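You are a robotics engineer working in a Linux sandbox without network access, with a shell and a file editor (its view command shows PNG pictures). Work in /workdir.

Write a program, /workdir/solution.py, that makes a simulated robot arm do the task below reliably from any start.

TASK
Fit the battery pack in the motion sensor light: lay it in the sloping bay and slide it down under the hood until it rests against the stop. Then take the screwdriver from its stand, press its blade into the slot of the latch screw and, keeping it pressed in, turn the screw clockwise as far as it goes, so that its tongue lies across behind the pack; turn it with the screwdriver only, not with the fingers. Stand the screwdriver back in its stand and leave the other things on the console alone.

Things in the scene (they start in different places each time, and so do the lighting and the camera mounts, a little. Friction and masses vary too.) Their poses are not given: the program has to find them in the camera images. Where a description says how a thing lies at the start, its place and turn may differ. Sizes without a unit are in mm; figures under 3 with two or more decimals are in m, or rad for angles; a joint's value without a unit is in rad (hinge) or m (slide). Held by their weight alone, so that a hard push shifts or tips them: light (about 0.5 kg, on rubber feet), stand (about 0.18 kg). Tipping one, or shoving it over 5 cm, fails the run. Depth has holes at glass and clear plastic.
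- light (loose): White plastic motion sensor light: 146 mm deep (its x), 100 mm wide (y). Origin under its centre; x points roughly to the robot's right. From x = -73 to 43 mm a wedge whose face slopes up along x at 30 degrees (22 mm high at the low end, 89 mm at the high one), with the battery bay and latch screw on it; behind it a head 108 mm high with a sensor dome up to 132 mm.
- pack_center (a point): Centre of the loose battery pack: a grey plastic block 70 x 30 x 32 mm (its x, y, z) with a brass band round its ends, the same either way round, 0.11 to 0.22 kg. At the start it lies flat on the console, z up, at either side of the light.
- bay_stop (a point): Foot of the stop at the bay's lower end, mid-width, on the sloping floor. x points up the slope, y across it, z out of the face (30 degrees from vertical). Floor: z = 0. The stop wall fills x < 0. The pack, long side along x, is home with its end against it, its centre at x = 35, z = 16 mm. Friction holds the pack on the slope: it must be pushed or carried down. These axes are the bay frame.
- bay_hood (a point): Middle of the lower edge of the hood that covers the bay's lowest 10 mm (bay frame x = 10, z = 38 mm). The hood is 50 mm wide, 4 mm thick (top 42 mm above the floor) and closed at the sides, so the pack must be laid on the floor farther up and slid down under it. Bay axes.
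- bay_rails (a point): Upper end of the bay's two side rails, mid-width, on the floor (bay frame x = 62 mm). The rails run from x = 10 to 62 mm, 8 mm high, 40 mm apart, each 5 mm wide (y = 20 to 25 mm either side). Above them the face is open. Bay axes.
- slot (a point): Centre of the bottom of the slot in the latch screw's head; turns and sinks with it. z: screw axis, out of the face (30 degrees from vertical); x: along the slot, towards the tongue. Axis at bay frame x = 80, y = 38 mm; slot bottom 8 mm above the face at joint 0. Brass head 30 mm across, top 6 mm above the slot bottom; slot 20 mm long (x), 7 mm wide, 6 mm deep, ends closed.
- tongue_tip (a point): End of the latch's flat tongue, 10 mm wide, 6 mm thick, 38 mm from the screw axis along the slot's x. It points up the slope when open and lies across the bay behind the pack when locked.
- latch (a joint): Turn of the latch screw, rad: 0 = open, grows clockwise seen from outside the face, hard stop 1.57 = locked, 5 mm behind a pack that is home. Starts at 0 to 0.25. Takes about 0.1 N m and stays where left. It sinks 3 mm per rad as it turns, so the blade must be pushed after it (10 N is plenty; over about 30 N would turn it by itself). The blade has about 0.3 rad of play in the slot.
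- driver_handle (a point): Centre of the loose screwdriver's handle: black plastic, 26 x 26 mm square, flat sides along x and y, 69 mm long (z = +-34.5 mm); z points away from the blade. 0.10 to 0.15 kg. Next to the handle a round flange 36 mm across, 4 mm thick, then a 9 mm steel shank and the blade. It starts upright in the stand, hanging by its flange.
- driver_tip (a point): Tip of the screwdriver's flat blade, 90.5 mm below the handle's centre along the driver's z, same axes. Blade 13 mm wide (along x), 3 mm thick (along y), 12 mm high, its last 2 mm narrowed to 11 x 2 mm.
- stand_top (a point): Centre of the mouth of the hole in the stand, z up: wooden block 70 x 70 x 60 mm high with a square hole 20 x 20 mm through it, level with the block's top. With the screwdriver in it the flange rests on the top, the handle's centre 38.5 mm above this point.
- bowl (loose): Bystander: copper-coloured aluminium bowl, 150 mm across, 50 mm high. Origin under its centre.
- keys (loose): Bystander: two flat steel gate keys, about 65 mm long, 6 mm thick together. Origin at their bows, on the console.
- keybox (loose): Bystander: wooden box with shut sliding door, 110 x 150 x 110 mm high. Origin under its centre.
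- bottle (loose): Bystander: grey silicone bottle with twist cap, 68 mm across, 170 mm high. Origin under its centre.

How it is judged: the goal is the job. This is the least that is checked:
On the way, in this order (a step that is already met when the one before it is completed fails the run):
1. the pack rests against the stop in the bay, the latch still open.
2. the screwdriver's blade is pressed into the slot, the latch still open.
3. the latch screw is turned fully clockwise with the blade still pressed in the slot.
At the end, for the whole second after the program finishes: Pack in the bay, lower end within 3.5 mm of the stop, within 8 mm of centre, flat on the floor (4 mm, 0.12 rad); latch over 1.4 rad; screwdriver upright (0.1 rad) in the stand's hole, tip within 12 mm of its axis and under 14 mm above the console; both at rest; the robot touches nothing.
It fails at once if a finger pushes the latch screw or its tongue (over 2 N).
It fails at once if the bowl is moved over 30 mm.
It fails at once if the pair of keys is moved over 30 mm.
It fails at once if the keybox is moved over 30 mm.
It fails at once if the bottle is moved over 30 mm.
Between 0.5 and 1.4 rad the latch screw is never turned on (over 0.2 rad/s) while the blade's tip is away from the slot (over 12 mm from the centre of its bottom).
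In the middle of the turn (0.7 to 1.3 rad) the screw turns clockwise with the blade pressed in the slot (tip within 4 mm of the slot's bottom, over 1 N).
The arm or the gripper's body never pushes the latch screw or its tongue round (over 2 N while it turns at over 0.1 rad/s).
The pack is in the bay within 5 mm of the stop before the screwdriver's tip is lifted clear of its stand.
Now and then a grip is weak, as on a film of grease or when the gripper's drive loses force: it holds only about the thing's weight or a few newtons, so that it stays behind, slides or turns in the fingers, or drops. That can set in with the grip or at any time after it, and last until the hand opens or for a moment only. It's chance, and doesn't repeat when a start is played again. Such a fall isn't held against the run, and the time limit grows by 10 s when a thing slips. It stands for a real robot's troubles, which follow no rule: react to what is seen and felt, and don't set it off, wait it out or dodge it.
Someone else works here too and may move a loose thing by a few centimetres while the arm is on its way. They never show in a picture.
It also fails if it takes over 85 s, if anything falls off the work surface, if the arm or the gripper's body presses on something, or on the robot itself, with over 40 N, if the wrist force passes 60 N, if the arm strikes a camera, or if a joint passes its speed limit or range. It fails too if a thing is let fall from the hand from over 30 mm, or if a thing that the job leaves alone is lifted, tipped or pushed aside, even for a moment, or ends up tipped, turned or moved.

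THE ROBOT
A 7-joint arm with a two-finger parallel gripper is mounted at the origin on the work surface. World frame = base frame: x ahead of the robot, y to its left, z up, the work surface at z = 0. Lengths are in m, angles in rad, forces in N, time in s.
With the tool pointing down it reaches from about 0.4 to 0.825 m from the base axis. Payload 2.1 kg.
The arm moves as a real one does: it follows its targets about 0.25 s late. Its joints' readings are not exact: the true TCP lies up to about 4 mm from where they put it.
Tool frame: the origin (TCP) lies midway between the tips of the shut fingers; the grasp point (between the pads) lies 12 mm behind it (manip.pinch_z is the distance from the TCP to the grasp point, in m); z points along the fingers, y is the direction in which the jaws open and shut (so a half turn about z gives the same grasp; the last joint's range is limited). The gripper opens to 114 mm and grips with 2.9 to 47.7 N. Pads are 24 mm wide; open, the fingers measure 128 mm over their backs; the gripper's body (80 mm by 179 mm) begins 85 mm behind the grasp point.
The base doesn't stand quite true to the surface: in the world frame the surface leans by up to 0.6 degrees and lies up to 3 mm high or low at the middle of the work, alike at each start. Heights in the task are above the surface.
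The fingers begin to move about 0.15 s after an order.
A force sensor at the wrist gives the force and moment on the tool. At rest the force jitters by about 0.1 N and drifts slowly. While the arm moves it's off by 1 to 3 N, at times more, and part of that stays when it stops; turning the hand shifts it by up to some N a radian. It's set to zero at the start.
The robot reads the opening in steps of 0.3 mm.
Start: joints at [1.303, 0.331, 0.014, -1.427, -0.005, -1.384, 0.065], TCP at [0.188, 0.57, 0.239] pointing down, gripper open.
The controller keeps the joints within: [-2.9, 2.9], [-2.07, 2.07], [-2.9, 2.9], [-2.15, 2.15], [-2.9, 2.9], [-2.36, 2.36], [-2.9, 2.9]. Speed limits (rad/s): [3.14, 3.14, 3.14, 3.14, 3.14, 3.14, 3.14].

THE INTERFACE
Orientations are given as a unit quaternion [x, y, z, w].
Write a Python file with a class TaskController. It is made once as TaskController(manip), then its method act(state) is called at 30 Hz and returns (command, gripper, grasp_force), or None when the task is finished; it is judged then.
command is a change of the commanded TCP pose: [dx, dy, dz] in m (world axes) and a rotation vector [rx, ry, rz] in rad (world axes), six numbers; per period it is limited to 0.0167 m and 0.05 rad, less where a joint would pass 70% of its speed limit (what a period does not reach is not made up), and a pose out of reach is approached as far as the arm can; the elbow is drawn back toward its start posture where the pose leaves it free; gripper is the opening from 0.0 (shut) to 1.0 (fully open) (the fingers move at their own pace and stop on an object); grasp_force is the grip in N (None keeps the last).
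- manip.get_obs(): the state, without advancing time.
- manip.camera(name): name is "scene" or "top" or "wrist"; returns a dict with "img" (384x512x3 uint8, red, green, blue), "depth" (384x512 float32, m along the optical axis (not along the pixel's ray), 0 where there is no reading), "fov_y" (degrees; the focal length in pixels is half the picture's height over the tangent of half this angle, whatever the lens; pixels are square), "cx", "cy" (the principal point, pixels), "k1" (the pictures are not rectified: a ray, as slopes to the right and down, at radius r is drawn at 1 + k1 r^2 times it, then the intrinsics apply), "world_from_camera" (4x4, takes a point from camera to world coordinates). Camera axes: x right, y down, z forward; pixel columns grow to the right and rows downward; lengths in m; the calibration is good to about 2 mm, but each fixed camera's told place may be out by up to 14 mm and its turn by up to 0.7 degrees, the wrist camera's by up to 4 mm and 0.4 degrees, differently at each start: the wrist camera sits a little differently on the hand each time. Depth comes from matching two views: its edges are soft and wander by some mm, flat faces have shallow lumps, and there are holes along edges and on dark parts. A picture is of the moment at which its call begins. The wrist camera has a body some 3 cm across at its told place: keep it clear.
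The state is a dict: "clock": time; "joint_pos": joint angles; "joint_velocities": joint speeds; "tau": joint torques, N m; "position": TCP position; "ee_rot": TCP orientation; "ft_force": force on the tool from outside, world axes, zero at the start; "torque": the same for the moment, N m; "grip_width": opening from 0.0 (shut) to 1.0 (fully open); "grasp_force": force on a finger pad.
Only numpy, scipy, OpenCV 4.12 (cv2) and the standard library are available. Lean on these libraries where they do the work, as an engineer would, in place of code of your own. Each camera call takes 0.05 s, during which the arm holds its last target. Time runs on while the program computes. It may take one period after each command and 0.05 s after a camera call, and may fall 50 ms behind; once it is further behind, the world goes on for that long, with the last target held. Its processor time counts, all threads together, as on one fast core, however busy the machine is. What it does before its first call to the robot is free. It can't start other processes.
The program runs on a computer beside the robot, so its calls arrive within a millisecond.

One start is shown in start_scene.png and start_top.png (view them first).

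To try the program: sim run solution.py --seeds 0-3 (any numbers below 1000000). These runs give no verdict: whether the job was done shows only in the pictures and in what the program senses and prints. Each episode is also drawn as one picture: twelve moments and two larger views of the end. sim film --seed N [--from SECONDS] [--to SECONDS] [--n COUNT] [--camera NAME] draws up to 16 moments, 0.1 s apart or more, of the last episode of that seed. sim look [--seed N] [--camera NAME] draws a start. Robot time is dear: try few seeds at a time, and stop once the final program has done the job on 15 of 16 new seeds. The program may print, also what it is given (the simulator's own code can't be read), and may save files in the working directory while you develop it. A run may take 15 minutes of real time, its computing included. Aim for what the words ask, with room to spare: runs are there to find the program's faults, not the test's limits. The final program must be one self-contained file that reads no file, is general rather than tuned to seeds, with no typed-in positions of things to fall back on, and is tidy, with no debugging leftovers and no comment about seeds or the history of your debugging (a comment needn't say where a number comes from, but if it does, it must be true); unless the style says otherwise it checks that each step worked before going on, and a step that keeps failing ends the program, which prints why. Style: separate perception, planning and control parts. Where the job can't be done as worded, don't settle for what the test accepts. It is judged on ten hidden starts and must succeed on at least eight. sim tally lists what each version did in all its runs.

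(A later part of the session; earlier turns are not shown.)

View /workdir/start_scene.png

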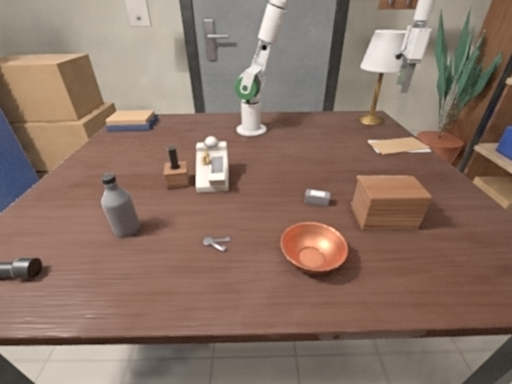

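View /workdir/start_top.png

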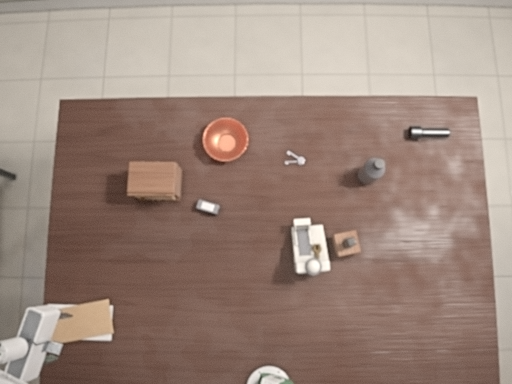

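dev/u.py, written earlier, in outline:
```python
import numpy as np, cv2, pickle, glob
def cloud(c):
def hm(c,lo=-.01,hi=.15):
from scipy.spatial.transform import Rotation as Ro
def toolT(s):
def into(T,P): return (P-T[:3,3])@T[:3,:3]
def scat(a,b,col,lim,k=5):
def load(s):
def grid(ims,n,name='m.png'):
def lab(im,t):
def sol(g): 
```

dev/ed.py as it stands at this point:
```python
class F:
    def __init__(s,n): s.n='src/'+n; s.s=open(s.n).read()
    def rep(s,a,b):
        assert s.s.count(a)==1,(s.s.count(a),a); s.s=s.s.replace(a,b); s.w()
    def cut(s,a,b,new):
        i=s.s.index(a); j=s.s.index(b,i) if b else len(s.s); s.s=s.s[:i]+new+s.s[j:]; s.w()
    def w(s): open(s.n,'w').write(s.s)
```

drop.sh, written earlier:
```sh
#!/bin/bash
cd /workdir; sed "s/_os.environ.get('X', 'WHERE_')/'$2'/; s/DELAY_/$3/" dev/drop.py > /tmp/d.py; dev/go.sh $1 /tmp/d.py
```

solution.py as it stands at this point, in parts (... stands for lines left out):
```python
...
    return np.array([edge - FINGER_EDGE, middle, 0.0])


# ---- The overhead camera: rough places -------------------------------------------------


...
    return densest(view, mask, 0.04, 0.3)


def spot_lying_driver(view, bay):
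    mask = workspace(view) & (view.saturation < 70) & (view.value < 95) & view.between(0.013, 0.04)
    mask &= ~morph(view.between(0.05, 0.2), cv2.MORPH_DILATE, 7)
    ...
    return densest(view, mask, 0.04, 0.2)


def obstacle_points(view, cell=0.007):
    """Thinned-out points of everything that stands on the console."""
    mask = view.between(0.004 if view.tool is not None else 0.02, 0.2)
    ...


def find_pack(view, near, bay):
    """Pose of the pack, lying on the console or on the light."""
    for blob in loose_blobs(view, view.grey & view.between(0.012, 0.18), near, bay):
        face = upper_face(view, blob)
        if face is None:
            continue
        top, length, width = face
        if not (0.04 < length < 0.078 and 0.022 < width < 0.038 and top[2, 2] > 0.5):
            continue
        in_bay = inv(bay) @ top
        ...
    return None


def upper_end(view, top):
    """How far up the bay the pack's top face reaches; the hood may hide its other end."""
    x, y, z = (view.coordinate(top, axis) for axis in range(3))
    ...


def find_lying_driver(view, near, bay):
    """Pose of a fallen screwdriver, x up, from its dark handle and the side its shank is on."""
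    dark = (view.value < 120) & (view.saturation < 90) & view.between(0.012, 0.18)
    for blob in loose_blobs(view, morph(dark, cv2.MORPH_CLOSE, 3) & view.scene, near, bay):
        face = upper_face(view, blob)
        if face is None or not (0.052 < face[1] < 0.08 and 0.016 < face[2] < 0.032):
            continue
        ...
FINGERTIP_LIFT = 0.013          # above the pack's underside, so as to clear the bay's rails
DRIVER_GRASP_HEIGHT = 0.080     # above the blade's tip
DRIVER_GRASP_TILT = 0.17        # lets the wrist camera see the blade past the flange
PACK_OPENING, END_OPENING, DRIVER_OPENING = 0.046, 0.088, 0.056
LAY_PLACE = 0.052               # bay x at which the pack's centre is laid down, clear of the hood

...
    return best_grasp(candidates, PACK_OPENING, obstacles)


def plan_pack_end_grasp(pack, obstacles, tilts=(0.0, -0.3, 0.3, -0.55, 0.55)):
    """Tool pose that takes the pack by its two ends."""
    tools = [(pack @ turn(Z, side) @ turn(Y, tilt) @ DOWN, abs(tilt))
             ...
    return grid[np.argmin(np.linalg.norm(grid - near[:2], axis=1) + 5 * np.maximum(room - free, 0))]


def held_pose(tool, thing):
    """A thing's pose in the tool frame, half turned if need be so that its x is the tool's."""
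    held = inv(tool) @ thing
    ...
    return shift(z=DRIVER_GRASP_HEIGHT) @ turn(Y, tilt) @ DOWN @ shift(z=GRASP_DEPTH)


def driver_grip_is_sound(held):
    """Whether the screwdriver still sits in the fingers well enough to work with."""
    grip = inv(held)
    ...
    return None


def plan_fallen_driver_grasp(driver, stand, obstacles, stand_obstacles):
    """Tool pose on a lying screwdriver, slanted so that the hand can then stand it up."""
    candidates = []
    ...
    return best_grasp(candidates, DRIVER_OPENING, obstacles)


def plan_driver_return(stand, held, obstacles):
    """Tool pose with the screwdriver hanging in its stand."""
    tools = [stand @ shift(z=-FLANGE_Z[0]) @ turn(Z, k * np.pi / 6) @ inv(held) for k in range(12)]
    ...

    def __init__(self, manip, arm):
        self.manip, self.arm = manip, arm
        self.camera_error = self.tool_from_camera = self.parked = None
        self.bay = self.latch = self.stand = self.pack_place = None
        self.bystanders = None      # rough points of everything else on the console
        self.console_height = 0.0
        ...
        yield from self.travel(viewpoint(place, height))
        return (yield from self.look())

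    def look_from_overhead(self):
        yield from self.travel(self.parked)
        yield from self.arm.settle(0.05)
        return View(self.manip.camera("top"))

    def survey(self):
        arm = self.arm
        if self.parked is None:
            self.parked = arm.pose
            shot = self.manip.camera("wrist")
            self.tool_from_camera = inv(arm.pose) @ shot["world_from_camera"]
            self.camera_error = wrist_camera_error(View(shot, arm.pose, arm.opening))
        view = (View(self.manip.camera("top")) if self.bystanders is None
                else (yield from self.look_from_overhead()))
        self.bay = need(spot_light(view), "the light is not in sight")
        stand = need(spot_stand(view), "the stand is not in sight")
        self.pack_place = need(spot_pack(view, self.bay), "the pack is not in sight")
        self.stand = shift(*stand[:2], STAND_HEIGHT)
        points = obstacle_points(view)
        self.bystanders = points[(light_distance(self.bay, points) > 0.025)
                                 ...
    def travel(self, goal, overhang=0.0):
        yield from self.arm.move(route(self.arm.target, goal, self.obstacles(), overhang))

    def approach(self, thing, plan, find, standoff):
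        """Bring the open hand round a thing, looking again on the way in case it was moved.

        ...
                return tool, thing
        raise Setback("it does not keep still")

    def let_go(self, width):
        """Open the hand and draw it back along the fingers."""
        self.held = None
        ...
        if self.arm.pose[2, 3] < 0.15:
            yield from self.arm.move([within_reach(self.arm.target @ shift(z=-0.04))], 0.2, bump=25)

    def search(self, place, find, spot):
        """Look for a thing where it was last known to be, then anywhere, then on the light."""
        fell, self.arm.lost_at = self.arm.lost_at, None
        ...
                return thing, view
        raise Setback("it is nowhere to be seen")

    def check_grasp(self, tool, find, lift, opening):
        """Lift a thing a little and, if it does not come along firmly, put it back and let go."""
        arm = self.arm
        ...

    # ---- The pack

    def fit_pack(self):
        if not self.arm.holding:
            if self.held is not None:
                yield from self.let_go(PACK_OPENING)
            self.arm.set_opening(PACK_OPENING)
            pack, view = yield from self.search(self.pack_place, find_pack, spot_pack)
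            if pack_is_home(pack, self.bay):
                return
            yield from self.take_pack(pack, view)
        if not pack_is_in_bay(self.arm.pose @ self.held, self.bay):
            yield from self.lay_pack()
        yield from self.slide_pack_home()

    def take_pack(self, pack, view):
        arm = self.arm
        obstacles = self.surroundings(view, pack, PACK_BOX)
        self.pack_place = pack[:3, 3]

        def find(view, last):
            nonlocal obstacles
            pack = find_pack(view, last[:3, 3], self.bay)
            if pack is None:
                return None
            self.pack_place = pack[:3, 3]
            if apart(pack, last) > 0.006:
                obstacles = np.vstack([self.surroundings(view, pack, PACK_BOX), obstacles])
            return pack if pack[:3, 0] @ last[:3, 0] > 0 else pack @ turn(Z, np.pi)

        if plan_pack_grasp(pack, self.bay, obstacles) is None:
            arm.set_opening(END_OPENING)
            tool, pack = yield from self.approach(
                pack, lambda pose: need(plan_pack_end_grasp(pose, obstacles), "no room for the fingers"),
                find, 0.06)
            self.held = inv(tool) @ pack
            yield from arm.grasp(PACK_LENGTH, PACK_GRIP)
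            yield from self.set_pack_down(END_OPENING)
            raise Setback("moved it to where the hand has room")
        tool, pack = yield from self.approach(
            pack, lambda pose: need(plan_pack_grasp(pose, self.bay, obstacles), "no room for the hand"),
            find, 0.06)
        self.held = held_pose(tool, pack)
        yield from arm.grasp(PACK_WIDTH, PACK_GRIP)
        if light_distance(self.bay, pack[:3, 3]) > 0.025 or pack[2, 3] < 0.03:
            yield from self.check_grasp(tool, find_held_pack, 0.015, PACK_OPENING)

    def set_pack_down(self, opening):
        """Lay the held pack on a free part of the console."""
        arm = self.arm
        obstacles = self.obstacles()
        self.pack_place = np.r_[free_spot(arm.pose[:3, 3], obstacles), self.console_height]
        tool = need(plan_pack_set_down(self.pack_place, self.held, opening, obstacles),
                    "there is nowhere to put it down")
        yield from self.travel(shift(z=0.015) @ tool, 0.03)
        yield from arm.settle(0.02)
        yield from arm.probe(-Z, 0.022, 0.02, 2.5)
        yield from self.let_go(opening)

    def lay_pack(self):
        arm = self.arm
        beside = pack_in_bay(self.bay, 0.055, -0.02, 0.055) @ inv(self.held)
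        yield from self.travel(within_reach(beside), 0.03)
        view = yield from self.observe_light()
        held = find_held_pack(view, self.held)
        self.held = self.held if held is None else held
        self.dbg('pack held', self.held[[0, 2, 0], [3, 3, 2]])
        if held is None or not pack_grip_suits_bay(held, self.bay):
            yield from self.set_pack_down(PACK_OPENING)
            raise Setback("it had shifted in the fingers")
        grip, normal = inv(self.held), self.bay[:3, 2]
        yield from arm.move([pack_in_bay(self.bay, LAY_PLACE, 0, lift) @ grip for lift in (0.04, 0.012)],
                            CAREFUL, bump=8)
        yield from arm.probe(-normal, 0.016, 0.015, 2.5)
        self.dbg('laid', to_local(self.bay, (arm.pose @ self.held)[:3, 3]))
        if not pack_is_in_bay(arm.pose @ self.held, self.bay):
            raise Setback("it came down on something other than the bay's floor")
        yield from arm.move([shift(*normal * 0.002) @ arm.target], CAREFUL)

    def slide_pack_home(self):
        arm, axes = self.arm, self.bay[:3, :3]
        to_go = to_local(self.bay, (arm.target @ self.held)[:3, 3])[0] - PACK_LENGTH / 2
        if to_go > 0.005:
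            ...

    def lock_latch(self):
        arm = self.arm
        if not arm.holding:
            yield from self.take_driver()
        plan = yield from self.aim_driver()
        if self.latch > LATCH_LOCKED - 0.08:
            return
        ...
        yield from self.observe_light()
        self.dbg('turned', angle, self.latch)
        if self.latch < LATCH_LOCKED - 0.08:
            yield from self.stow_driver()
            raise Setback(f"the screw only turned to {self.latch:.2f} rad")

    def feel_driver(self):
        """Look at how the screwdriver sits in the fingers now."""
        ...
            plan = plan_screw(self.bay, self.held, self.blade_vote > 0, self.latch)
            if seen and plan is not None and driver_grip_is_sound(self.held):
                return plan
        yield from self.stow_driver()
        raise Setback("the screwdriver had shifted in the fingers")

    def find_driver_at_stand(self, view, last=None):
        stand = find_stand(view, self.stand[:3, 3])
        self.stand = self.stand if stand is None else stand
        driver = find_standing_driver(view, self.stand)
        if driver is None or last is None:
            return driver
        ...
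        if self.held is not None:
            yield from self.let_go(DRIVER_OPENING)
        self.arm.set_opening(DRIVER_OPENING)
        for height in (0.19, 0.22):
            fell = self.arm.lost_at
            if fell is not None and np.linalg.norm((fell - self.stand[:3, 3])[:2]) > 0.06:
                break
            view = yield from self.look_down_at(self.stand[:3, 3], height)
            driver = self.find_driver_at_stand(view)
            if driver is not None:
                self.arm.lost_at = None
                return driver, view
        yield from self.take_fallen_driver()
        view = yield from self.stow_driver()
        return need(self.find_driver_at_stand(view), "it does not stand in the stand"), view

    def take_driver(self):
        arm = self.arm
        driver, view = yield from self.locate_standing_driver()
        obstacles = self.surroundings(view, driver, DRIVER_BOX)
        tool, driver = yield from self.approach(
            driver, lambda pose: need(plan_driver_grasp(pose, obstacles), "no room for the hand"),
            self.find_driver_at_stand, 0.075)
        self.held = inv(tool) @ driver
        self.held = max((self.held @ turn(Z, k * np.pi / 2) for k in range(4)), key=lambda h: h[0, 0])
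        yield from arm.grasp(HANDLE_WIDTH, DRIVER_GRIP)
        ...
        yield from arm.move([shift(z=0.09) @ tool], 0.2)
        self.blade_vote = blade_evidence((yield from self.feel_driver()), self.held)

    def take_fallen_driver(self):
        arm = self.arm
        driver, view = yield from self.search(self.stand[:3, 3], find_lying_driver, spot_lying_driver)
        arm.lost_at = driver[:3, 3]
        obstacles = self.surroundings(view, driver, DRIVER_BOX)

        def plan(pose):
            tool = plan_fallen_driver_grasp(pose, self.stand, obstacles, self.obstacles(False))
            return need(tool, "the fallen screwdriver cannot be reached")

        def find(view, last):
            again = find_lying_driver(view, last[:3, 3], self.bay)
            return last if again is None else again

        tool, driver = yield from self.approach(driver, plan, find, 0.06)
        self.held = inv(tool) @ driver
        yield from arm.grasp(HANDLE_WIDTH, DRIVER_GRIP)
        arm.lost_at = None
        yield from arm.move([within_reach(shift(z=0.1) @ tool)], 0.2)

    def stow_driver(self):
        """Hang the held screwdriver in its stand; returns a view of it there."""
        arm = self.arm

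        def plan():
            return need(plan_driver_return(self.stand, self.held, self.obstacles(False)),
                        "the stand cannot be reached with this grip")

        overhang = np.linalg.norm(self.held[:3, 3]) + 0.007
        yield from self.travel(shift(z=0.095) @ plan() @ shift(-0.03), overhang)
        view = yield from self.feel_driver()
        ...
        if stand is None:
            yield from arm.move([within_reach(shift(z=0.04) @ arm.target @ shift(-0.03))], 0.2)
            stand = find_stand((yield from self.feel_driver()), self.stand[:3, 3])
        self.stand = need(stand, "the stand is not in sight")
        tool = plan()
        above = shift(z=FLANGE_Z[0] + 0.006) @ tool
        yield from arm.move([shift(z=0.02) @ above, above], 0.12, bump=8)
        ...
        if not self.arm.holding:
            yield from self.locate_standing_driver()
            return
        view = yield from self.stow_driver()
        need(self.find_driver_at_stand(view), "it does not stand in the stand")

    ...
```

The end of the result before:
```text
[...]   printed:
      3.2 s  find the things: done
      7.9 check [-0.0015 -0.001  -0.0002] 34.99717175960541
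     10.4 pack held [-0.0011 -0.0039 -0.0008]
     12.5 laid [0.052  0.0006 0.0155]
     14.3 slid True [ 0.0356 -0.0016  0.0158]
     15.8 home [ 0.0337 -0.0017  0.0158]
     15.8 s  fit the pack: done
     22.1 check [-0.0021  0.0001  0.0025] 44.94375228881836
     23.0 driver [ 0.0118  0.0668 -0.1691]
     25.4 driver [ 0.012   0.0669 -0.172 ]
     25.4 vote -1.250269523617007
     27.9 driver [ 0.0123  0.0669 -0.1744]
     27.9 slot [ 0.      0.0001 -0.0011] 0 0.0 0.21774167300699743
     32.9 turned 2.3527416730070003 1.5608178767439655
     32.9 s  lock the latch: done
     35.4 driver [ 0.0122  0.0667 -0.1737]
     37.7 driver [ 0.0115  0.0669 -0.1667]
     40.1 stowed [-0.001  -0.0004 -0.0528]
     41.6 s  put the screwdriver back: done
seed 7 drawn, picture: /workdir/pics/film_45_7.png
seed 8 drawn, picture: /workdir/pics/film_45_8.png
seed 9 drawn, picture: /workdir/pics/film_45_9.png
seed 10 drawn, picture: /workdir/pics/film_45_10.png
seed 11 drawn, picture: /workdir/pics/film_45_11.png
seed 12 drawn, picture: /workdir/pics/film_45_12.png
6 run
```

```bash
cd /workdir; sim film --seed 8 --from 6.5 --to 10 --n 8 --camera scene; dev/drop.sh 13-15 aim_driver 1.0 | grep -v -E "driver \[|check|vote|laid|slid|held"
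```

View /workdir/pics/film_45_7.png

```text
picture: /workdir/pics/part_0_8.png
seed 13: ran (37.55 s, 0.1 s of it while the program computed)
  peaks (forces smoothed over 0.04 s; joint_speed as a share of its limit): {'wrist_N': 3.89, 'joint_speed': 0.46}; upsets: ['pack was moved 32 mm at 2.2 s']
  printed:
      3.4 s  find the things: done
     16.2 home [0.0338 0.0004 0.0158]
     16.2 s  fit the pack: done
     24.1 s  lock the latch: it slipped out of the fingers
     32.2 s  lock the latch: the fallen screwdriver cannot be reached
     32.8 s  lock the latch: the fallen screwdriver cannot be reached
     33.2 s  lock the latch: the fallen screwdriver cannot be reached
     33.7 s  lock the latch: the fallen screwdriver cannot be reached
     34.1 s  lock the latch: the fallen screwdriver cannot be reached
     34.1 s  giving up: could not lock the latch in 6 tries; last, the fallen screwdriver cannot be reached
     34.5 s  put the screwdriver back: the fallen screwdriver cannot be reached
     35.0 s  put the screwdriver back: the fallen screwdriver cannot be reached
     35.4 s  put the screwdriver back: the fallen screwdriver cannot be reached
     35.8 s  put the screwdriver back: the fallen screwdriver cannot be reached
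     36.2 s  put the screwdriver back: the fallen screwdriver cannot be reached
     36.2 s  giving up: could not put the screwdriver back in 5 tries; last, the fallen screwdriver cannot be reached
seed 14: ran (66.63 s)
  peaks (forces smoothed over 0.04 s; joint_speed as a share of its limit): {'wrist_N': 4.11, 'joint_speed': 0.45}
  printed:
      3.3 s  find the things: done
     15.7 home [0.0342 0.0001 0.0159]
     15.7 s  fit the pack: done
     24.2 s  lock the latch: it slipped out of the fingers
     32.1 s  lock the latch: it is nowhere to be seen
     50.1 s  lock the latch: the stand is not in sight
     52.0 s  lock the latch: the stand is not in sight
     53.9 s  lock the latch: the stand is not in sight
     55.8 s  lock the latch: the stand is not in sight
     55.8 s  giving up: could not lock the latch in 6 tries; last, the stand is not in sight
     57.6 s  put the screwdriver back: the stand is not in sight
     59.5 s  put the screwdriver back: the stand is not in sight
     61.4 s  put the screwdriver back: the stand is not in sight
     63.3 s  put the screwdriver back: the stand is not in sight
     65.3 s  put the screwdriver back: the stand is not in sight
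     65.3 s  giving up: could not put the screwdriver back in 5 tries; last, the stand is not in sight
seed 15: ran (77.18 s)
  peaks (forces smoothed over 0.04 s; joint_speed as a share of its limit): {'wrist_N': 7.36, 'joint_speed': 0.44}
  printed:
      3.1 s  find the things: done
     15.6 home [0.0344 0.0007 0.016 ]
     15.6 s  fit the pack: done
     23.9 s  lock the latch: it slipped out of the fingers
     34.6 s  lock the latch: it is nowhere to be seen
     42.9 s  lock the latch: it is nowhere to be seen
     51.1 s  lock the latch: it is nowhere to be seen
     59.3 s  lock the latch: it is nowhere to be seen
     67.6 s  lock the latch: it is nowhere to be seen
     67.6 s  giving up: could not lock the latch in 6 tries; last, it is nowhere to be seen
    Traceback (most recent call last):
      File "/workdir/dev/run.py", line 1541, in act
        try: r = super().act(st)
                 ~~~~~~~~~~~^^^^
      File "/workdir/dev/run.py", line 1516, in act
        command = next(self.steps, None)
      File "/workdir/dev/run.py", line 1091, in run
        yield from self.insist("put the screwdriver back", self.return_driver, 5)
      File "/workdir/dev/run.py", line 1098, in insist
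        yield from step()
      File "/workdir/dev/run.py", line 1499, in return_driver
        yield from self.locate_standing_driver()
      File "/workdir/dev/run.py", line 1424, in locate_standing_driver
        yield from self.take_fallen_driver()
      File "/workdir/dev/run.py", line 1444, in take_fallen_driver
        driver, view = yield from self.search(self.stand[:3, 3], find_lying_driver, spot_lying_driver)
                       ^^^^^^^^^^^^^^^^^^^^^^^^^^^^^^^^^^^^^^^^^^^^^^^^^^^^^^^^^^^^^^^^^^^^^^^^^^^^^^^
      File "/workdir/dev/run.py", line 1219, in search
        view = yield from self.look_down_at(thing[:3, 3], 0.18)
               ^^^^^^^^^^^^^^^^^^^^^^^^^^^^^^^^^^^^^^^^^^^^^^^^
      File "/workdir/dev/run.py", line 1116, in look_down_at
        return (yield from self.look())
                ^^^^^^^^^^^^^^^^^^^^^^
      File "/workdir/dev/run.py", line 1110, in look
        shot = self.manip.camera("wrist")
      File "/workdir/dev/run.py", line 1530, in camera
        s.o.put(('pic', n, c, s.o.arm.state, {k: v for k, v in vars(j).items() if k not in ('manip', 'arm')}))
        ~~~~~~~^^^^^^^^^^^^^^^^^^^^^^^^^^^^^^^^^^^^^^^^^^^^^^^^^^^^^^^^^^^^^^^^^^^^^^^^^^^^^^^^^^^^^^^^^^^^^^^
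      File "/workdir/dev/run.py", line 1539, in put
        _pk.dump(x, s.f); s.f.flush()
        ~~~~~~~~^^^^^^^^
    OSError: [Errno 27] File too large
seed 13 drawn, picture: /workdir/pics/film_48_13.png
seed 14 drawn, picture: /workdir/pics/film_48_14.png
seed 15 drawn, picture: /workdir/pics/film_48_15.png
3 run
```

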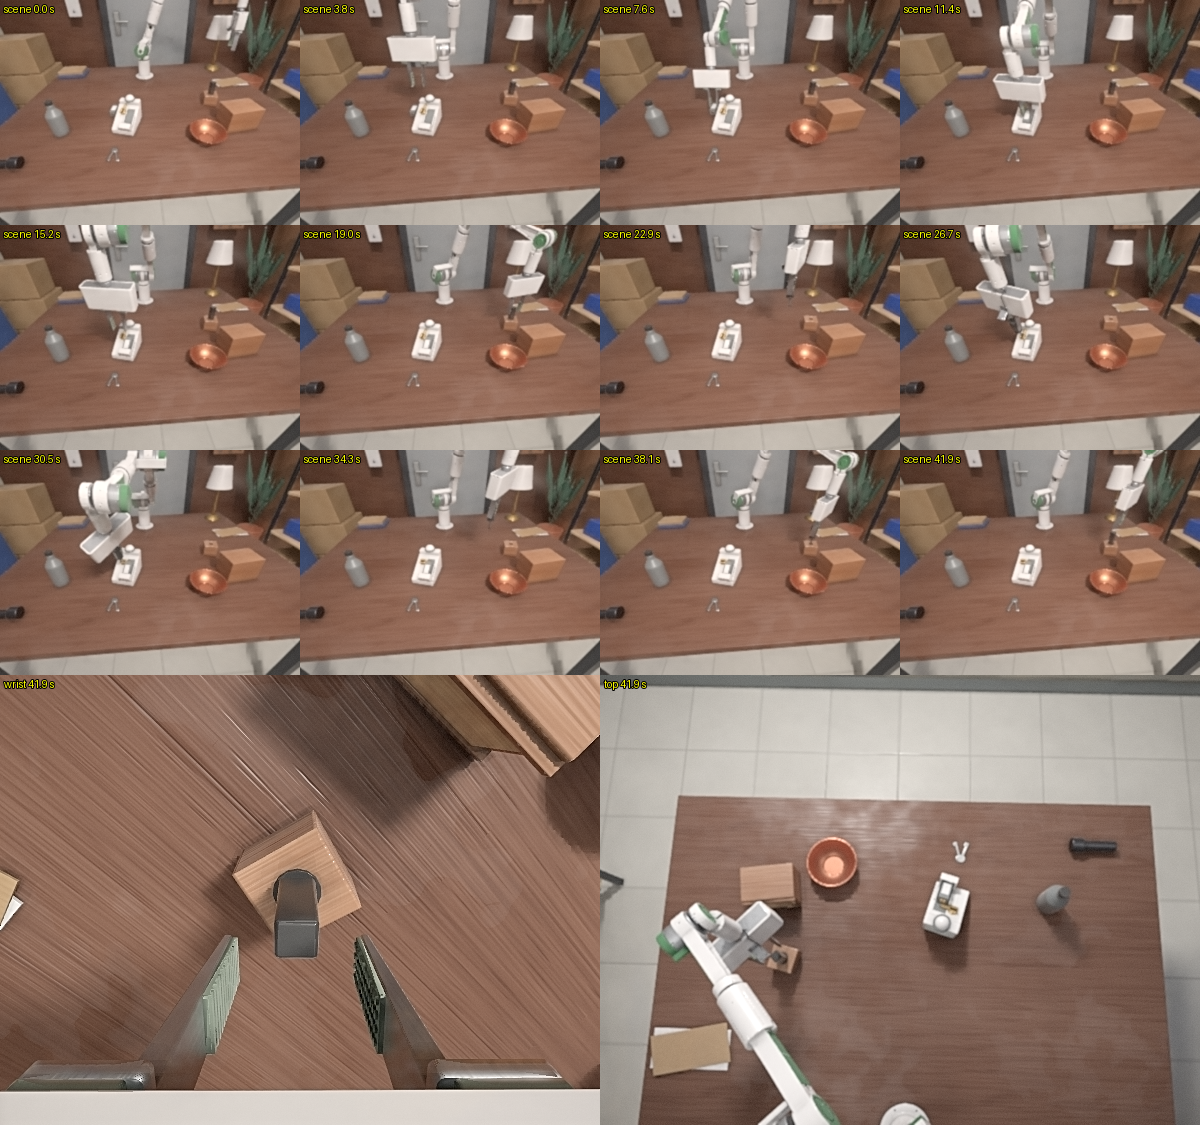

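```bash
cd /workdir; python3 - <<'E'
import sys;sys.path.insert(0,'dev')
from u import *
ims=[]
for s,ts in((13,(24,32.5)),(14,(24,51)),(15,(24,39))):
    S,P=load(s);ims+=[lab(p[1]['img'][...,::-1],f"{s}:{i} t={p[2]['clock']:.1f}") for i,p in list(enumerate(P)) if ts[0]<p[2]['clock']<ts[1]]
grid(ims,4)
E
```

View /workdir/m.png

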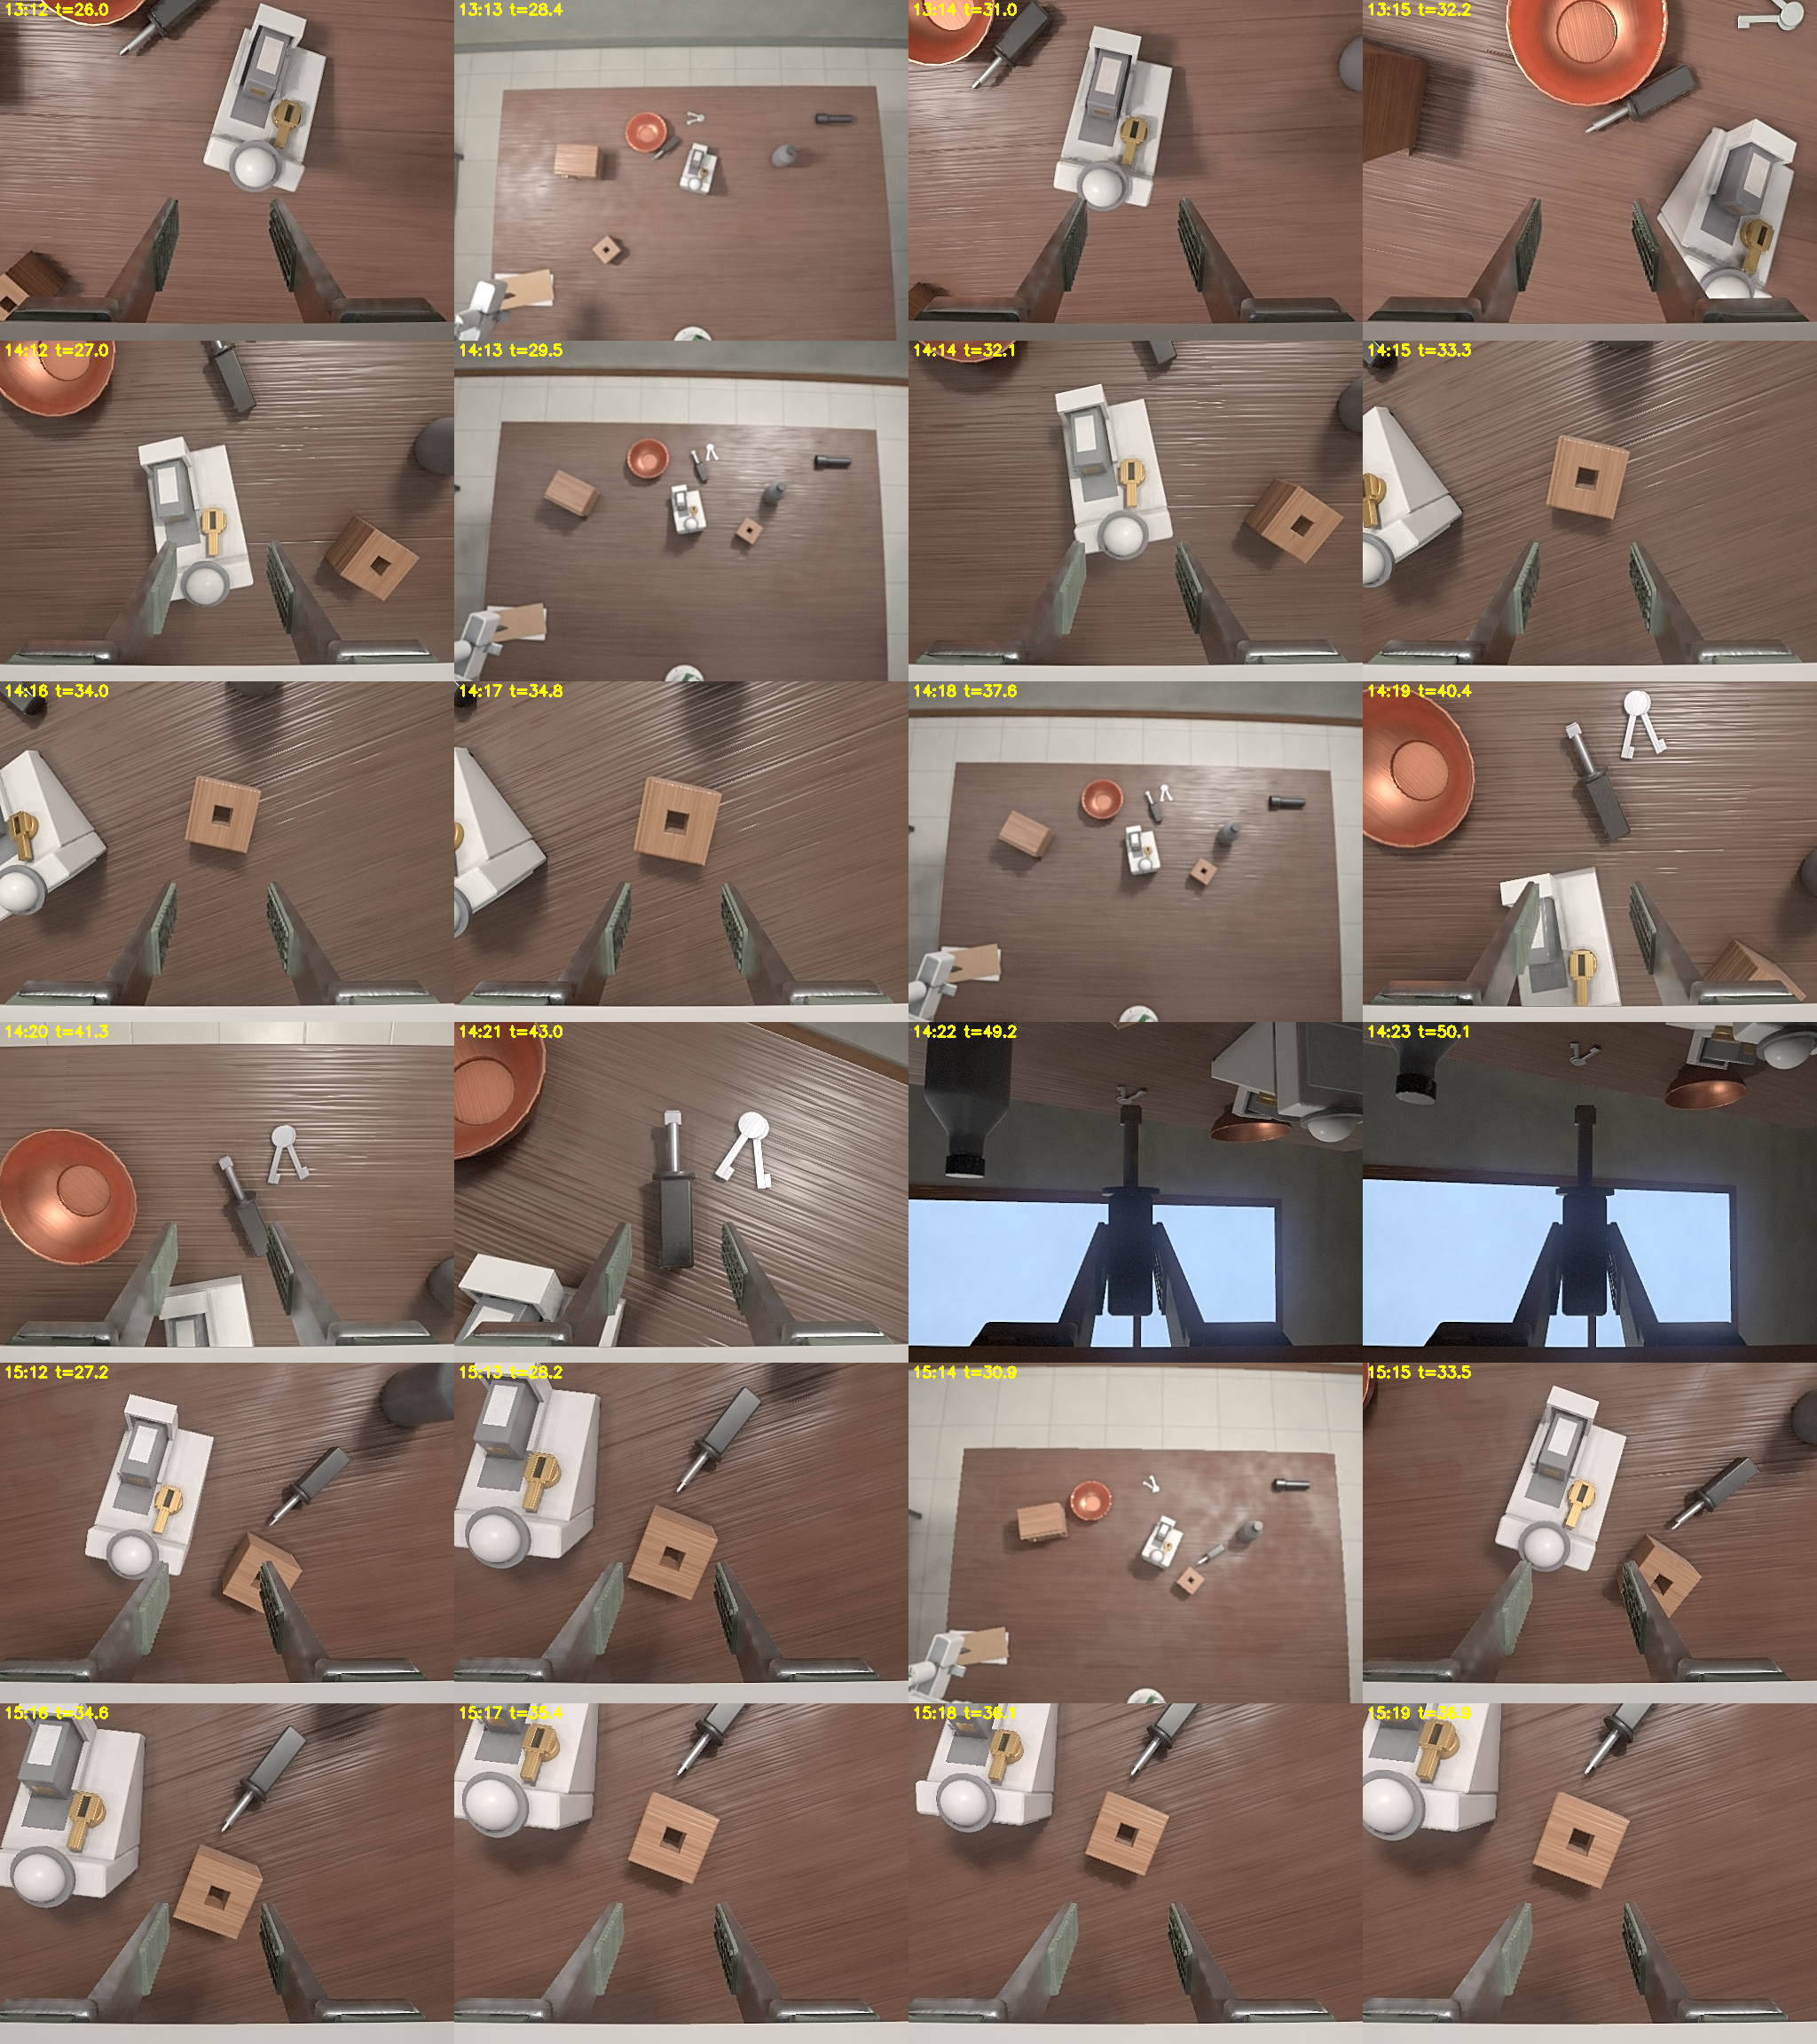

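```bash
cd /workdir; python3 - <<'E'
import sys;sys.path.insert(0,'dev')
from ed import F
f=F('b_perc.py')
f.cut("def spot_lying_driver","def obstacle_points",'''def spot_newcomers(view, earlier, bay):
    """Places of low things on the console that an earlier view from the same camera lacks."""
    nearer = cv2.blur(np.where(view.valid & earlier.valid, earlier.depth - view.depth, 0), (3, 3))
    mask = workspace(view) & (nearer > 0.011) & view.between(0.008, 0.08) & (view.saturation < 90)
    mask[mask] = light_distance(bay, view.points[mask]) > 0.02
    return [view.points[blob].mean(0) for blob in blobs(morph(mask, cv2.MORPH_OPEN, 3), 35)[:2]]


''')
f.rep("# ---- The overhead camera: rough places -------------------------------------------------","# ---- The fixed cameras: rough places ---------------------------------------------------")
f.cut("        if not (0.04 < length < 0.078","def upper_end",'''        if not (0.022 < length < 0.078 and 0.022 < width < 0.038 and top[2, 2] > 0.5):
            continue
        in_bay = inv(bay) @ top
        if (np.all(np.abs(in_bay[:3, 3] - [0.045, 0, PACK_HEIGHT]) < [0.03, 0.008, 0.005])
                and abs(in_bay[0, 0]) > 0.97 and length > 0.04):
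            top = top if in_bay[0, 0] > 0 else top @ turn(Z, np.pi)
            return top @ shift(upper_end(view, top) - PACK_LENGTH / 2, 0, -PACK_HEIGHT / 2)
        height = to_local(view.console, top[:3, 3])[2]
        if top[:3, 2] @ view.console[:3, 2] > np.cos(0.08):
            level = frame(top[:3, 3], view.console[:3, 2], top[:3, 0])
            if length > 0.06 and abs(height - PACK_HEIGHT) < 0.006:
                return level @ shift(z=-PACK_HEIGHT / 2)
            if length < 0.038 and abs(height - PACK_LENGTH) < 0.005:
                return level @ shift(z=-PACK_LENGTH / 2) @ turn(Y, -np.pi / 2)
        if length > 0.06 and (height < 0.05 or light_distance(bay, top[:3, 3]) < 0.055):
            return top @ shift(z=-PACK_HEIGHT / 2)
    return None


def shows_label(view, pack):
    """Whether the face on the +z side of this pose of the pack bears the white label."""
    def brightness(xs):
        spots = np.array([[x, y, PACK_HEIGHT / 2] for x in xs for y in (-0.004, 0, 0.004)])
        cols, rows = view.project(to_world(pack, spots)).T
        return np.median(ndimage.map_coordinates(view.value, [rows, cols], order=0, mode="nearest"))

    return brightness((-0.012, 0, 0.012)) > 1.12 * min(brightness([0.028]), brightness([-0.028]))


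''')
f.rep('"""Pose of the pack, lying on the console or on the light."""','"""Pose of the pack on the console or on the light: x along it, z out of an upper face."""')
f.cut("    \"\"\"Pose of a fallen screwdriver","        face = upper_face(view, blob)\n        if face is None or not",'''    """Pose of a fallen screwdriver, x up, from its handle and the side its shank is on."""
    for blob in loose_blobs(view, (view.saturation < 90) & view.between(0.012, 0.18), near, bay):
''')
f=F('d_plan.py')
f.cut("def plan_pack_end_grasp","def held_pose",'''def plan_pack_end_grasp(pack, obstacles):
    """Tool pose that takes the pack by its two ends."""
    tools = [(pack @ turn(Z, side) @ turn(Y, tilt) @ DOWN, abs(tilt))
             for side, tilt in product((np.pi / 2, -np.pi / 2), (0.0, -0.3, 0.3, -0.55, 0.55))]
    return best_grasp([(tool, cost + twist_cost(tool)) for tool, cost in tools], END_OPENING, obstacles)


def plan_tipping_grasp(rolled, opening, obstacles):
    """Tool pose halfway between upright and a level z axis, so the hand can bring that axis up."""
    lean = unit(rolled[:3, 2] + Z)
    tools = [frame(rolled[:3, 3], -lean, side * rolled[:3, 2]) for side in (1, -1)]
    return best_grasp([(tool, twist_cost(tool)) for tool in tools], opening, obstacles)


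def plan_set_down(near, console_height, rest, held, opening, obstacles, room=0.15):
    """Tool pose that lays the held thing down on a near, free and well reachable spot.

    `rest` is the thing's preferred resting pose in axes whose x points away from the robot."""
    grid = np.mgrid[-0.3:0.31:0.03, -0.3:0.31:0.03].reshape(2, -1).T + near[:2]
    grid = grid[np.abs(np.linalg.norm(grid, axis=1) - 0.53) < 0.09]
    free = cKDTree(obstacles[:, :2]).query(grid)[0]
    costs = np.linalg.norm(grid - near[:2], axis=1) + 5 * np.maximum(room - free, 0)
    for x, y in grid[np.argsort(costs)[:12:3]]:
        spot = shift(x, y, console_height) @ turn(Z, np.arctan2(y, x))
        tools = [(spot @ turn(Z, angle) @ rest @ inv(held), abs(np.sin(angle)))
                 for angle in np.arange(12) * np.pi / 6]
        tool = best_grasp([(tool, cost + twist_cost(tool)) for tool, cost in tools], opening, obstacles)
        if tool is not None:
            return tool
    return None


''')
f.cut("def plan_fallen_driver_grasp","def plan_driver_return",'''def plan_lying_driver_grasp(driver, grips, obstacles):
    tools = [driver @ grip for grip in grips]
    return best_grasp([(tool, 1 + tool[2, 2] + twist_cost(tool)) for tool in tools],
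                      LYING_OPENING, obstacles)


''')
f.rep("def driver_grip_is_sound",'''# Grips on a lying screwdriver: slanted ones let the hand stand it up, steep ones only move it.
SLANTED_GRIPS = [shift(0.007, 0, 0.008) @ driver_grip(tilt) for tilt in (0.8, 0.92)]
STEEP_GRIPS = [shift(0.008, 0, along) @ driver_grip(tilt) @ turn(Z, flip)
               for along, tilt, flip in product((0.008, 0.025), (1.2, 1.57, 1.9), (0, np.pi))]


def driver_grip_is_sound''')
f.rep("PACK_OPENING, END_OPENING, DRIVER_OPENING = 0.046, 0.088, 0.056","PACK_OPENING, END_OPENING, DRIVER_OPENING, LYING_OPENING = 0.046, 0.088, 0.056, 0.042\nPACK_AT_REST = shift(z=PACK_HEIGHT / 2)\nDRIVER_AT_REST = frame([0, -HANDLE_CENTRE, 0.0155], Y, Z)")
f=F('f_job.py')
f.cut("    def look_from_overhead","    def survey","")
f.cut("    def survey","        self.bay = need(spot_light",'''    def survey(self):
        arm = self.arm
        if self.parked is None:
            self.parked = arm.pose
            shot = self.manip.camera("wrist")
            self.tool_from_camera = inv(arm.pose) @ shot["world_from_camera"]
            self.camera_error = wrist_camera_error(View(shot, arm.pose, arm.opening))
        elif self.bystanders is not None:
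            yield from self.travel(self.parked)
            yield from arm.settle(0.05)
        self.first_views = {name: View(self.manip.camera(name)) for name in ("scene", "top")}
        view = self.first_views["top"]
''')
f.rep("self.camera_error = self.tool_from_camera = self.parked = None","self.camera_error = self.tool_from_camera = self.parked = self.first_views = None")
f.cut("    def search(","    def check_grasp",'''    def likely_places(self, clue, place):
        if clue == "last known":
            return [place]
        if clue == "light":
            return [self.screw_place()]
        if clue == "top":
            yield from self.travel(self.parked)
        yield from self.arm.wait(0.6)
        return spot_newcomers(View(self.manip.camera(clue)), self.first_views[clue], self.bay)

    def search(self, place, find):
        """Pose and view of a thing that should be at a place, unless it was lost from the hand."""
        fell, self.arm.lost_at = self.arm.lost_at, None
        clues = ["last known", "scene", "light", "top"]
        if fell is not None:
            place = fell
            if fell[2] > 0.1:
                clues = ["scene", "last known", "light", "top"]
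        for clue in clues:
            for near in (yield from self.likely_places(clue, place)):
                view = yield from self.look_down_at(near, 0.17 if fell is None else 0.2)
                self.bay, self.latch = find_light(view, self.screw_place()) or (self.bay, self.latch)
                thing = find(view, near, self.bay)
                if thing is not None and np.linalg.norm((thing[:3, 3] - near)[:2]) > 0.09:
                    view = yield from self.look_down_at(thing[:3, 3], 0.18)
                    thing = find(view, thing[:3, 3], self.bay)
                if thing is not None:
                    return thing, view
        raise Setback("it is nowhere to be seen")

    def set_down(self, rest, opening):
        """Lay the held thing on a free part of the console; returns where."""
        arm = self.arm
        tool = need(plan_set_down(arm.pose[:3, 3], self.console_height, rest, self.held, opening,
                                  self.obstacles()), "there is nowhere to put it down")
        yield from self.travel(shift(z=0.015) @ tool, 0.04)
        yield from arm.settle(0.02)
        yield from arm.probe(-Z, 0.022, 0.02, 2.5)
        yield from self.let_go(opening)
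        return tool[:3, 3]

''')
f.cut("    def fit_pack","    def lay_pack",'''    def fit_pack(self):
        arm = self.arm
        if arm.holding and arm.opening > PACK_OPENING:
            self.pack_place = yield from self.set_down(PACK_AT_REST, END_OPENING)
        for _ in range(5):
            if arm.holding:
                break
            if self.held is not None:
                yield from self.let_go(PACK_OPENING)
            arm.set_opening(PACK_OPENING)
            pack, view = yield from self.search(self.pack_place, find_pack)
            self.pack_place = pack[:3, 3]
            if pack_is_home(pack, self.bay):
                return
            yield from self.handle_pack(pack, view)
        need(self.held, "it will not lie so that it can be taken")
        if not pack_is_in_bay(arm.pose @ self.held, self.bay):
            yield from self.lay_pack()
        yield from self.slide_pack_home()

    def find_pack_again(self, view, last):
        pack = find_pack(view, last[:3, 3], self.bay)
        if pack is None:
            return None
        self.pack_place = pack[:3, 3]
        return pack if pack[:3, 0] @ last[:3, 0] > 0 else pack @ turn(Z, np.pi)

    def handle_pack(self, pack, view):
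        """Take the pack ready for the bay or, if it does not lie right for that, re-lay it."""
        arm = self.arm
        obstacles = self.surroundings(view, pack, PACK_BOX)
        on_console = pack[2, 3] < self.console_height + 0.04 and not pack_is_in_bay(pack, self.bay)
        if abs(pack[2, 0]) > 0.95:
            yield from self.tip_pack(pack, [turn(X, k * np.pi / 2) for k in range(4)], obstacles)
            return
        upright = pack_is_in_bay(pack, self.bay) or shows_label(view, pack)
        sides = [turn(X, np.pi / 2), turn(X, -np.pi / 2)]
        if on_console and not upright and all(
                plan_tipping_grasp(pack @ side, END_OPENING, obstacles) is not None for side in sides):
            yield from self.tip_pack(pack, sides, obstacles)
            return
        by_width = plan_pack_grasp(pack, self.bay, obstacles) is not None

        def plan(pose, obstacles):
            return (plan_pack_grasp(pose, self.bay, obstacles) if by_width
                    else plan_pack_end_grasp(pose, obstacles))

        opening = PACK_OPENING if by_width else END_OPENING
        arm.set_opening(opening)
        tool, pack = yield from self.approach(pack, PACK_BOX, obstacles, plan, self.find_pack_again)
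        self.held = held_pose(tool, pack)
        yield from arm.grasp(PACK_WIDTH if by_width else PACK_LENGTH, PACK_GRIP)
        if not (by_width and upright):
            self.report("moving the pack to where the hand has room")
            self.pack_place = yield from self.set_down(PACK_AT_REST, opening)
        elif on_console:
            yield from self.check_grasp(tool, find_held_pack, 0.015, PACK_OPENING)

    def tip_pack(self, pack, rolls, obstacles):
        """Give the pack a quarter turn, bringing up the side with the label if one is seen."""
        arm = self.arm
        width = PACK_WIDTH if abs(pack[2, 0]) > 0.95 else PACK_LENGTH
        opening = width + 0.018
        ways = [(pack @ roll, plan_tipping_grasp(pack @ roll, opening, obstacles)) for roll in rolls]
        ways = [way for way in ways if way[1] is not None][:2]
        need(ways or None, "no room to turn it over")
        self.report("turning the pack over")
        arm.set_opening(opening)
        for rolled, tool in ways:
            yield from self.travel(tool @ shift(z=-0.09), 0.04)
            if shows_label((yield from self.look()), rolled):
                break
        yield from arm.move([tool], 0.12, bump=8)
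        yield from arm.settle(0.02)
        self.held = inv(tool) @ rolled
        yield from arm.grasp(width, PACK_GRIP)
        self.pack_place = yield from self.set_down(PACK_AT_REST, opening)

''')
f.rep("            yield from self.set_pack_down(PACK_OPENING)\n","            self.pack_place = yield from self.set_down(PACK_AT_REST, PACK_OPENING)\n")
f.cut("    def approach(","    def let_go",'''    def approach(self, thing, bounds, obstacles, plan, find, standoff=0.06):
        """Bring the open hand round a thing, looking again on the way in case it was moved.

        `plan` gives the tool pose for the thing's pose and `find` that pose in a view.
        Returns both poses."""
        for _ in range(3):
            tool = need(plan(thing, obstacles), "there is no room for the hand")
            yield from self.arm.move([within_reach(tool @ shift(z=-standoff - 0.05)),
                                      tool @ shift(z=-standoff)])
            view = yield from self.look()
            before, thing = thing, need(find(view, thing), "lost sight of it")
            move, spin = difference(before, thing)
            if np.linalg.norm(move) < 0.006 and np.linalg.norm(spin) < 0.12:
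                tool = thing @ inv(before) @ tool
                yield from self.arm.move([tool @ shift(z=-0.8 * standoff), tool], 0.12, bump=8)
                yield from self.arm.settle(0.02)
                return tool, thing
            obstacles = np.vstack([obstacles[view.misses(obstacles)],
                                   self.surroundings(view, thing, bounds)])
            yield from self.arm.move([within_reach(tool @ shift(z=-standoff - 0.05))])
        raise Setback("it does not keep still")

''')
f.cut("        tool, driver = yield from self.approach(\n            driver, lambda","        self.held = inv(tool) @ driver",'''        tool, driver = yield from self.approach(driver, DRIVER_BOX, obstacles, plan_driver_grasp,
                                                self.find_driver_at_stand, standoff=0.075)
''')
f.cut("    def take_fallen_driver","    def stow_driver",'''    def take_fallen_driver(self):
        """Take the lying screwdriver with a slanted grip, first re-laying it if it needs that."""
        arm = self.arm
        place = self.stand[:3, 3]

        def find(view, last):
            again = find_lying_driver(view, last[:3, 3], self.bay)
            return last if again is None else again

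        for _ in range(3):
            arm.set_opening(LYING_OPENING)
            driver, view = yield from self.search(place, find_lying_driver)
            arm.lost_at = to_world(driver, Z * HANDLE_CENTRE)
            obstacles = self.surroundings(view, driver, DRIVER_BOX)
            slanted = plan_lying_driver_grasp(driver, SLANTED_GRIPS, obstacles) is not None
            grips = SLANTED_GRIPS if slanted else STEEP_GRIPS
            self.report("picking up the screwdriver" + ("" if slanted else " to re-lay it"))
            tool, driver = yield from self.approach(
                driver, DRIVER_BOX, obstacles,
                lambda pose, obstacles: plan_lying_driver_grasp(pose, grips, obstacles), find)
            self.held = inv(tool) @ driver
            yield from arm.grasp(HANDLE_WIDTH, DRIVER_GRIP)
            arm.lost_at = None
            if slanted:
                return
            place = yield from self.set_down(DRIVER_AT_REST, LYING_OPENING)
        raise Setback("the screwdriver will not lie so that it can be stood up")

''')
f.cut("        for height in (0.19, 0.22):","        yield from self.take_fallen_driver()",'''        fell = self.arm.lost_at
        if fell is None or np.linalg.norm((fell - self.stand[:3, 3])[:2]) < 0.04:
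            for height in (0.19, 0.22):
                view = yield from self.look_down_at(self.stand[:3, 3], height)
                driver = self.find_driver_at_stand(view)
                if driver is not None:
                    self.arm.lost_at = None
                    return driver, view
''')
f.rep('''        self.stand = need(stand, "the stand is not in sight")
        tool = plan()''','''        self.stand = self.stand if stand is None else stand
        tool = plan()''')
f.rep('''        view = yield from self.stow_driver()
        return need(self.find''','''        yield from self.stow_driver()
        view = yield from self.look_down_at(self.stand[:3, 3], 0.19)
        return need(self.find''')
f.rep('''        if not arm.holding:
            yield from self.take_driver()
''','''        if arm.holding and not driver_grip_is_sound(self.held):
            yield from self.stow_driver()
        if not arm.holding:
            yield from self.take_driver()
''')
E
sed -i "s/if k not in ('manip', 'arm')/if k not in ('manip', 'arm', 'first_views')/; s/        _pk.dump(x, s.f); s.f.flush()/        if s.f.tell() < 6e7: _pk.dump(x, s.f); s.f.flush()/" dev/rec.py
cat src/*.py > solution.py; cat > dev/t5.py <<'E'
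from u import *
sol(globals())
def sh(T): return None if T is None else (T[:3,3]*1000).round(1).tolist()+[T[:3,2].round(2).tolist()]
for s,ii in((13,(12,13,14,15)),(14,(12,13,18,19,20,21)),(15,(12,13,14,15,16,17))):
    S,P=load(s)
    for i in ii:
        v=V(P[i]);j=P[i][3]
        if P[i][0]=='top': print(s,i,spot_newcomers(v,V(P[1]),j['bay']));continue
        d=find_lying_driver(v,v.tool[:3,3]+[.05,0,0],j['bay']);print(s,i,sh(d),end=' ')
        if d is not None:
            J=Job(None,None);J.__dict__.update(j);o=J.surroundings(v,d,DRIVER_BOX)
            print(plan_lying_driver_grasp(d,SLANTED_GRIPS,o) is not None,plan_lying_driver_grasp(d,STEEP_GRIPS,o) is not None,end='')
        print()
for s in range(1,16):
    S,P=load(s);o=[]
    for p in P[3:7]:
        v=V(p);k=find_pack(v,p[3]['pack_place'],p[3]['bay'])
        if k is not None and k[2,3]<.03:
            b=lambda xs:np.median([v.value[tuple(v.project(to_world(k,np.array([x,y,.016])))[::-1].round().astype(int))] for x in xs for y in(-.004,0,.004)])
            o.append((b([-.012,0,.012]).item(),b([.028]).item(),b([-.028]).item()))
    print(s,o)
E
python3 dev/t5.py
```

```text
13 12 None 
13 13 [array([0.7493, 0.0876, 0.0338], dtype=float32), array([ 0.6791, -0.0125,  0.082 ], dtype=float32)]
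13 14 [676.7, 146.6, 24.0, [0.64, -0.76, -0.06]] False True
13 15 [674.5, 148.4, 24.7, [0.65, -0.76, -0.06]] False True
14 12 None 
14 13 [array([ 0.7716, -0.0362,  0.0152], dtype=float32), array([ 0.6811, -0.2769,  0.0452], dtype=float32)]
14 18 [array([ 0.7764, -0.0344,  0.0151], dtype=float32), array([ 0.684 , -0.2718,  0.0455], dtype=float32)]
14 19 [859.6, -9.2, 24.0, [-0.91, -0.4, -0.07]] True True
14 20 [861.7, -10.1, 24.0, [-0.92, -0.38, -0.08]] True True
14 21 [858.3, -10.3, 24.4, [-0.92, -0.39, -0.07]] True True
15 12 [512.3, -167.2, 27.8, [0.55, -0.83, -0.07]] False True
15 13 [512.5, -168.7, 28.5, [0.55, -0.83, -0.07]] False True
15 14 [array([ 0.5554, -0.2315,  0.0278], dtype=float32)]
15 15 [510.6, -166.8, 28.1, [0.56, -0.83, -0.07]] False True
15 16 [510.8, -169.6, 28.1, [0.57, -0.82, -0.07]] False True
15 17 None 
1 [(226.0, 163.0, 161.0), (232.0, 160.0, 163.0)]
2 [(232.0, 166.0, 168.0), (231.0, 166.0, 172.0)]
3 [(218.0, 156.0, 151.0), (238.0, 172.0, 171.0)]
4 [(216.0, 142.0, 140.0), (214.0, 146.0, 136.0)]
5 [(255.0, 182.0, 181.0), (254.0, 188.0, 109.0)]
6 [(229.0, 159.0, 156.0), (242.0, 177.0, 174.0), (229.0, 162.0, 154.0), (242.0, 179.0, 173.0)]
7 [(217.0, 139.0, 139.0), (210.0, 132.0, 136.0)]
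8 [(241.0, 174.0, 178.0), (229.0, 161.0, 173.0), (231.0, 104.0, 178.0)]
9 [(244.0, 181.0, 178.0), (247.0, 181.0, 167.0), (245.0, 177.0, 134.0), (247.0, 184.0, 179.0)]
10 [(248.0, 180.0, 181.0), (247.0, 182.0, 136.0)]
11 [(238.0, 152.0, 156.0), (230.0, 156.0, 170.0), (194.0, 132.0, 172.0)]
12 [(246.0, 158.0, 162.0), (244.0, 113.0, 157.0)]
13 [(238.0, 170.0, 174.0), (237.0, 168.0, 155.0)]
14 [(238.0, 160.0, 168.0), (224.0, 145.0, 152.0), (216.0, 139.0, 154.0)]
15 [(254.0, 177.0, 178.0), (254.0, 172.0, 175.0)]
```

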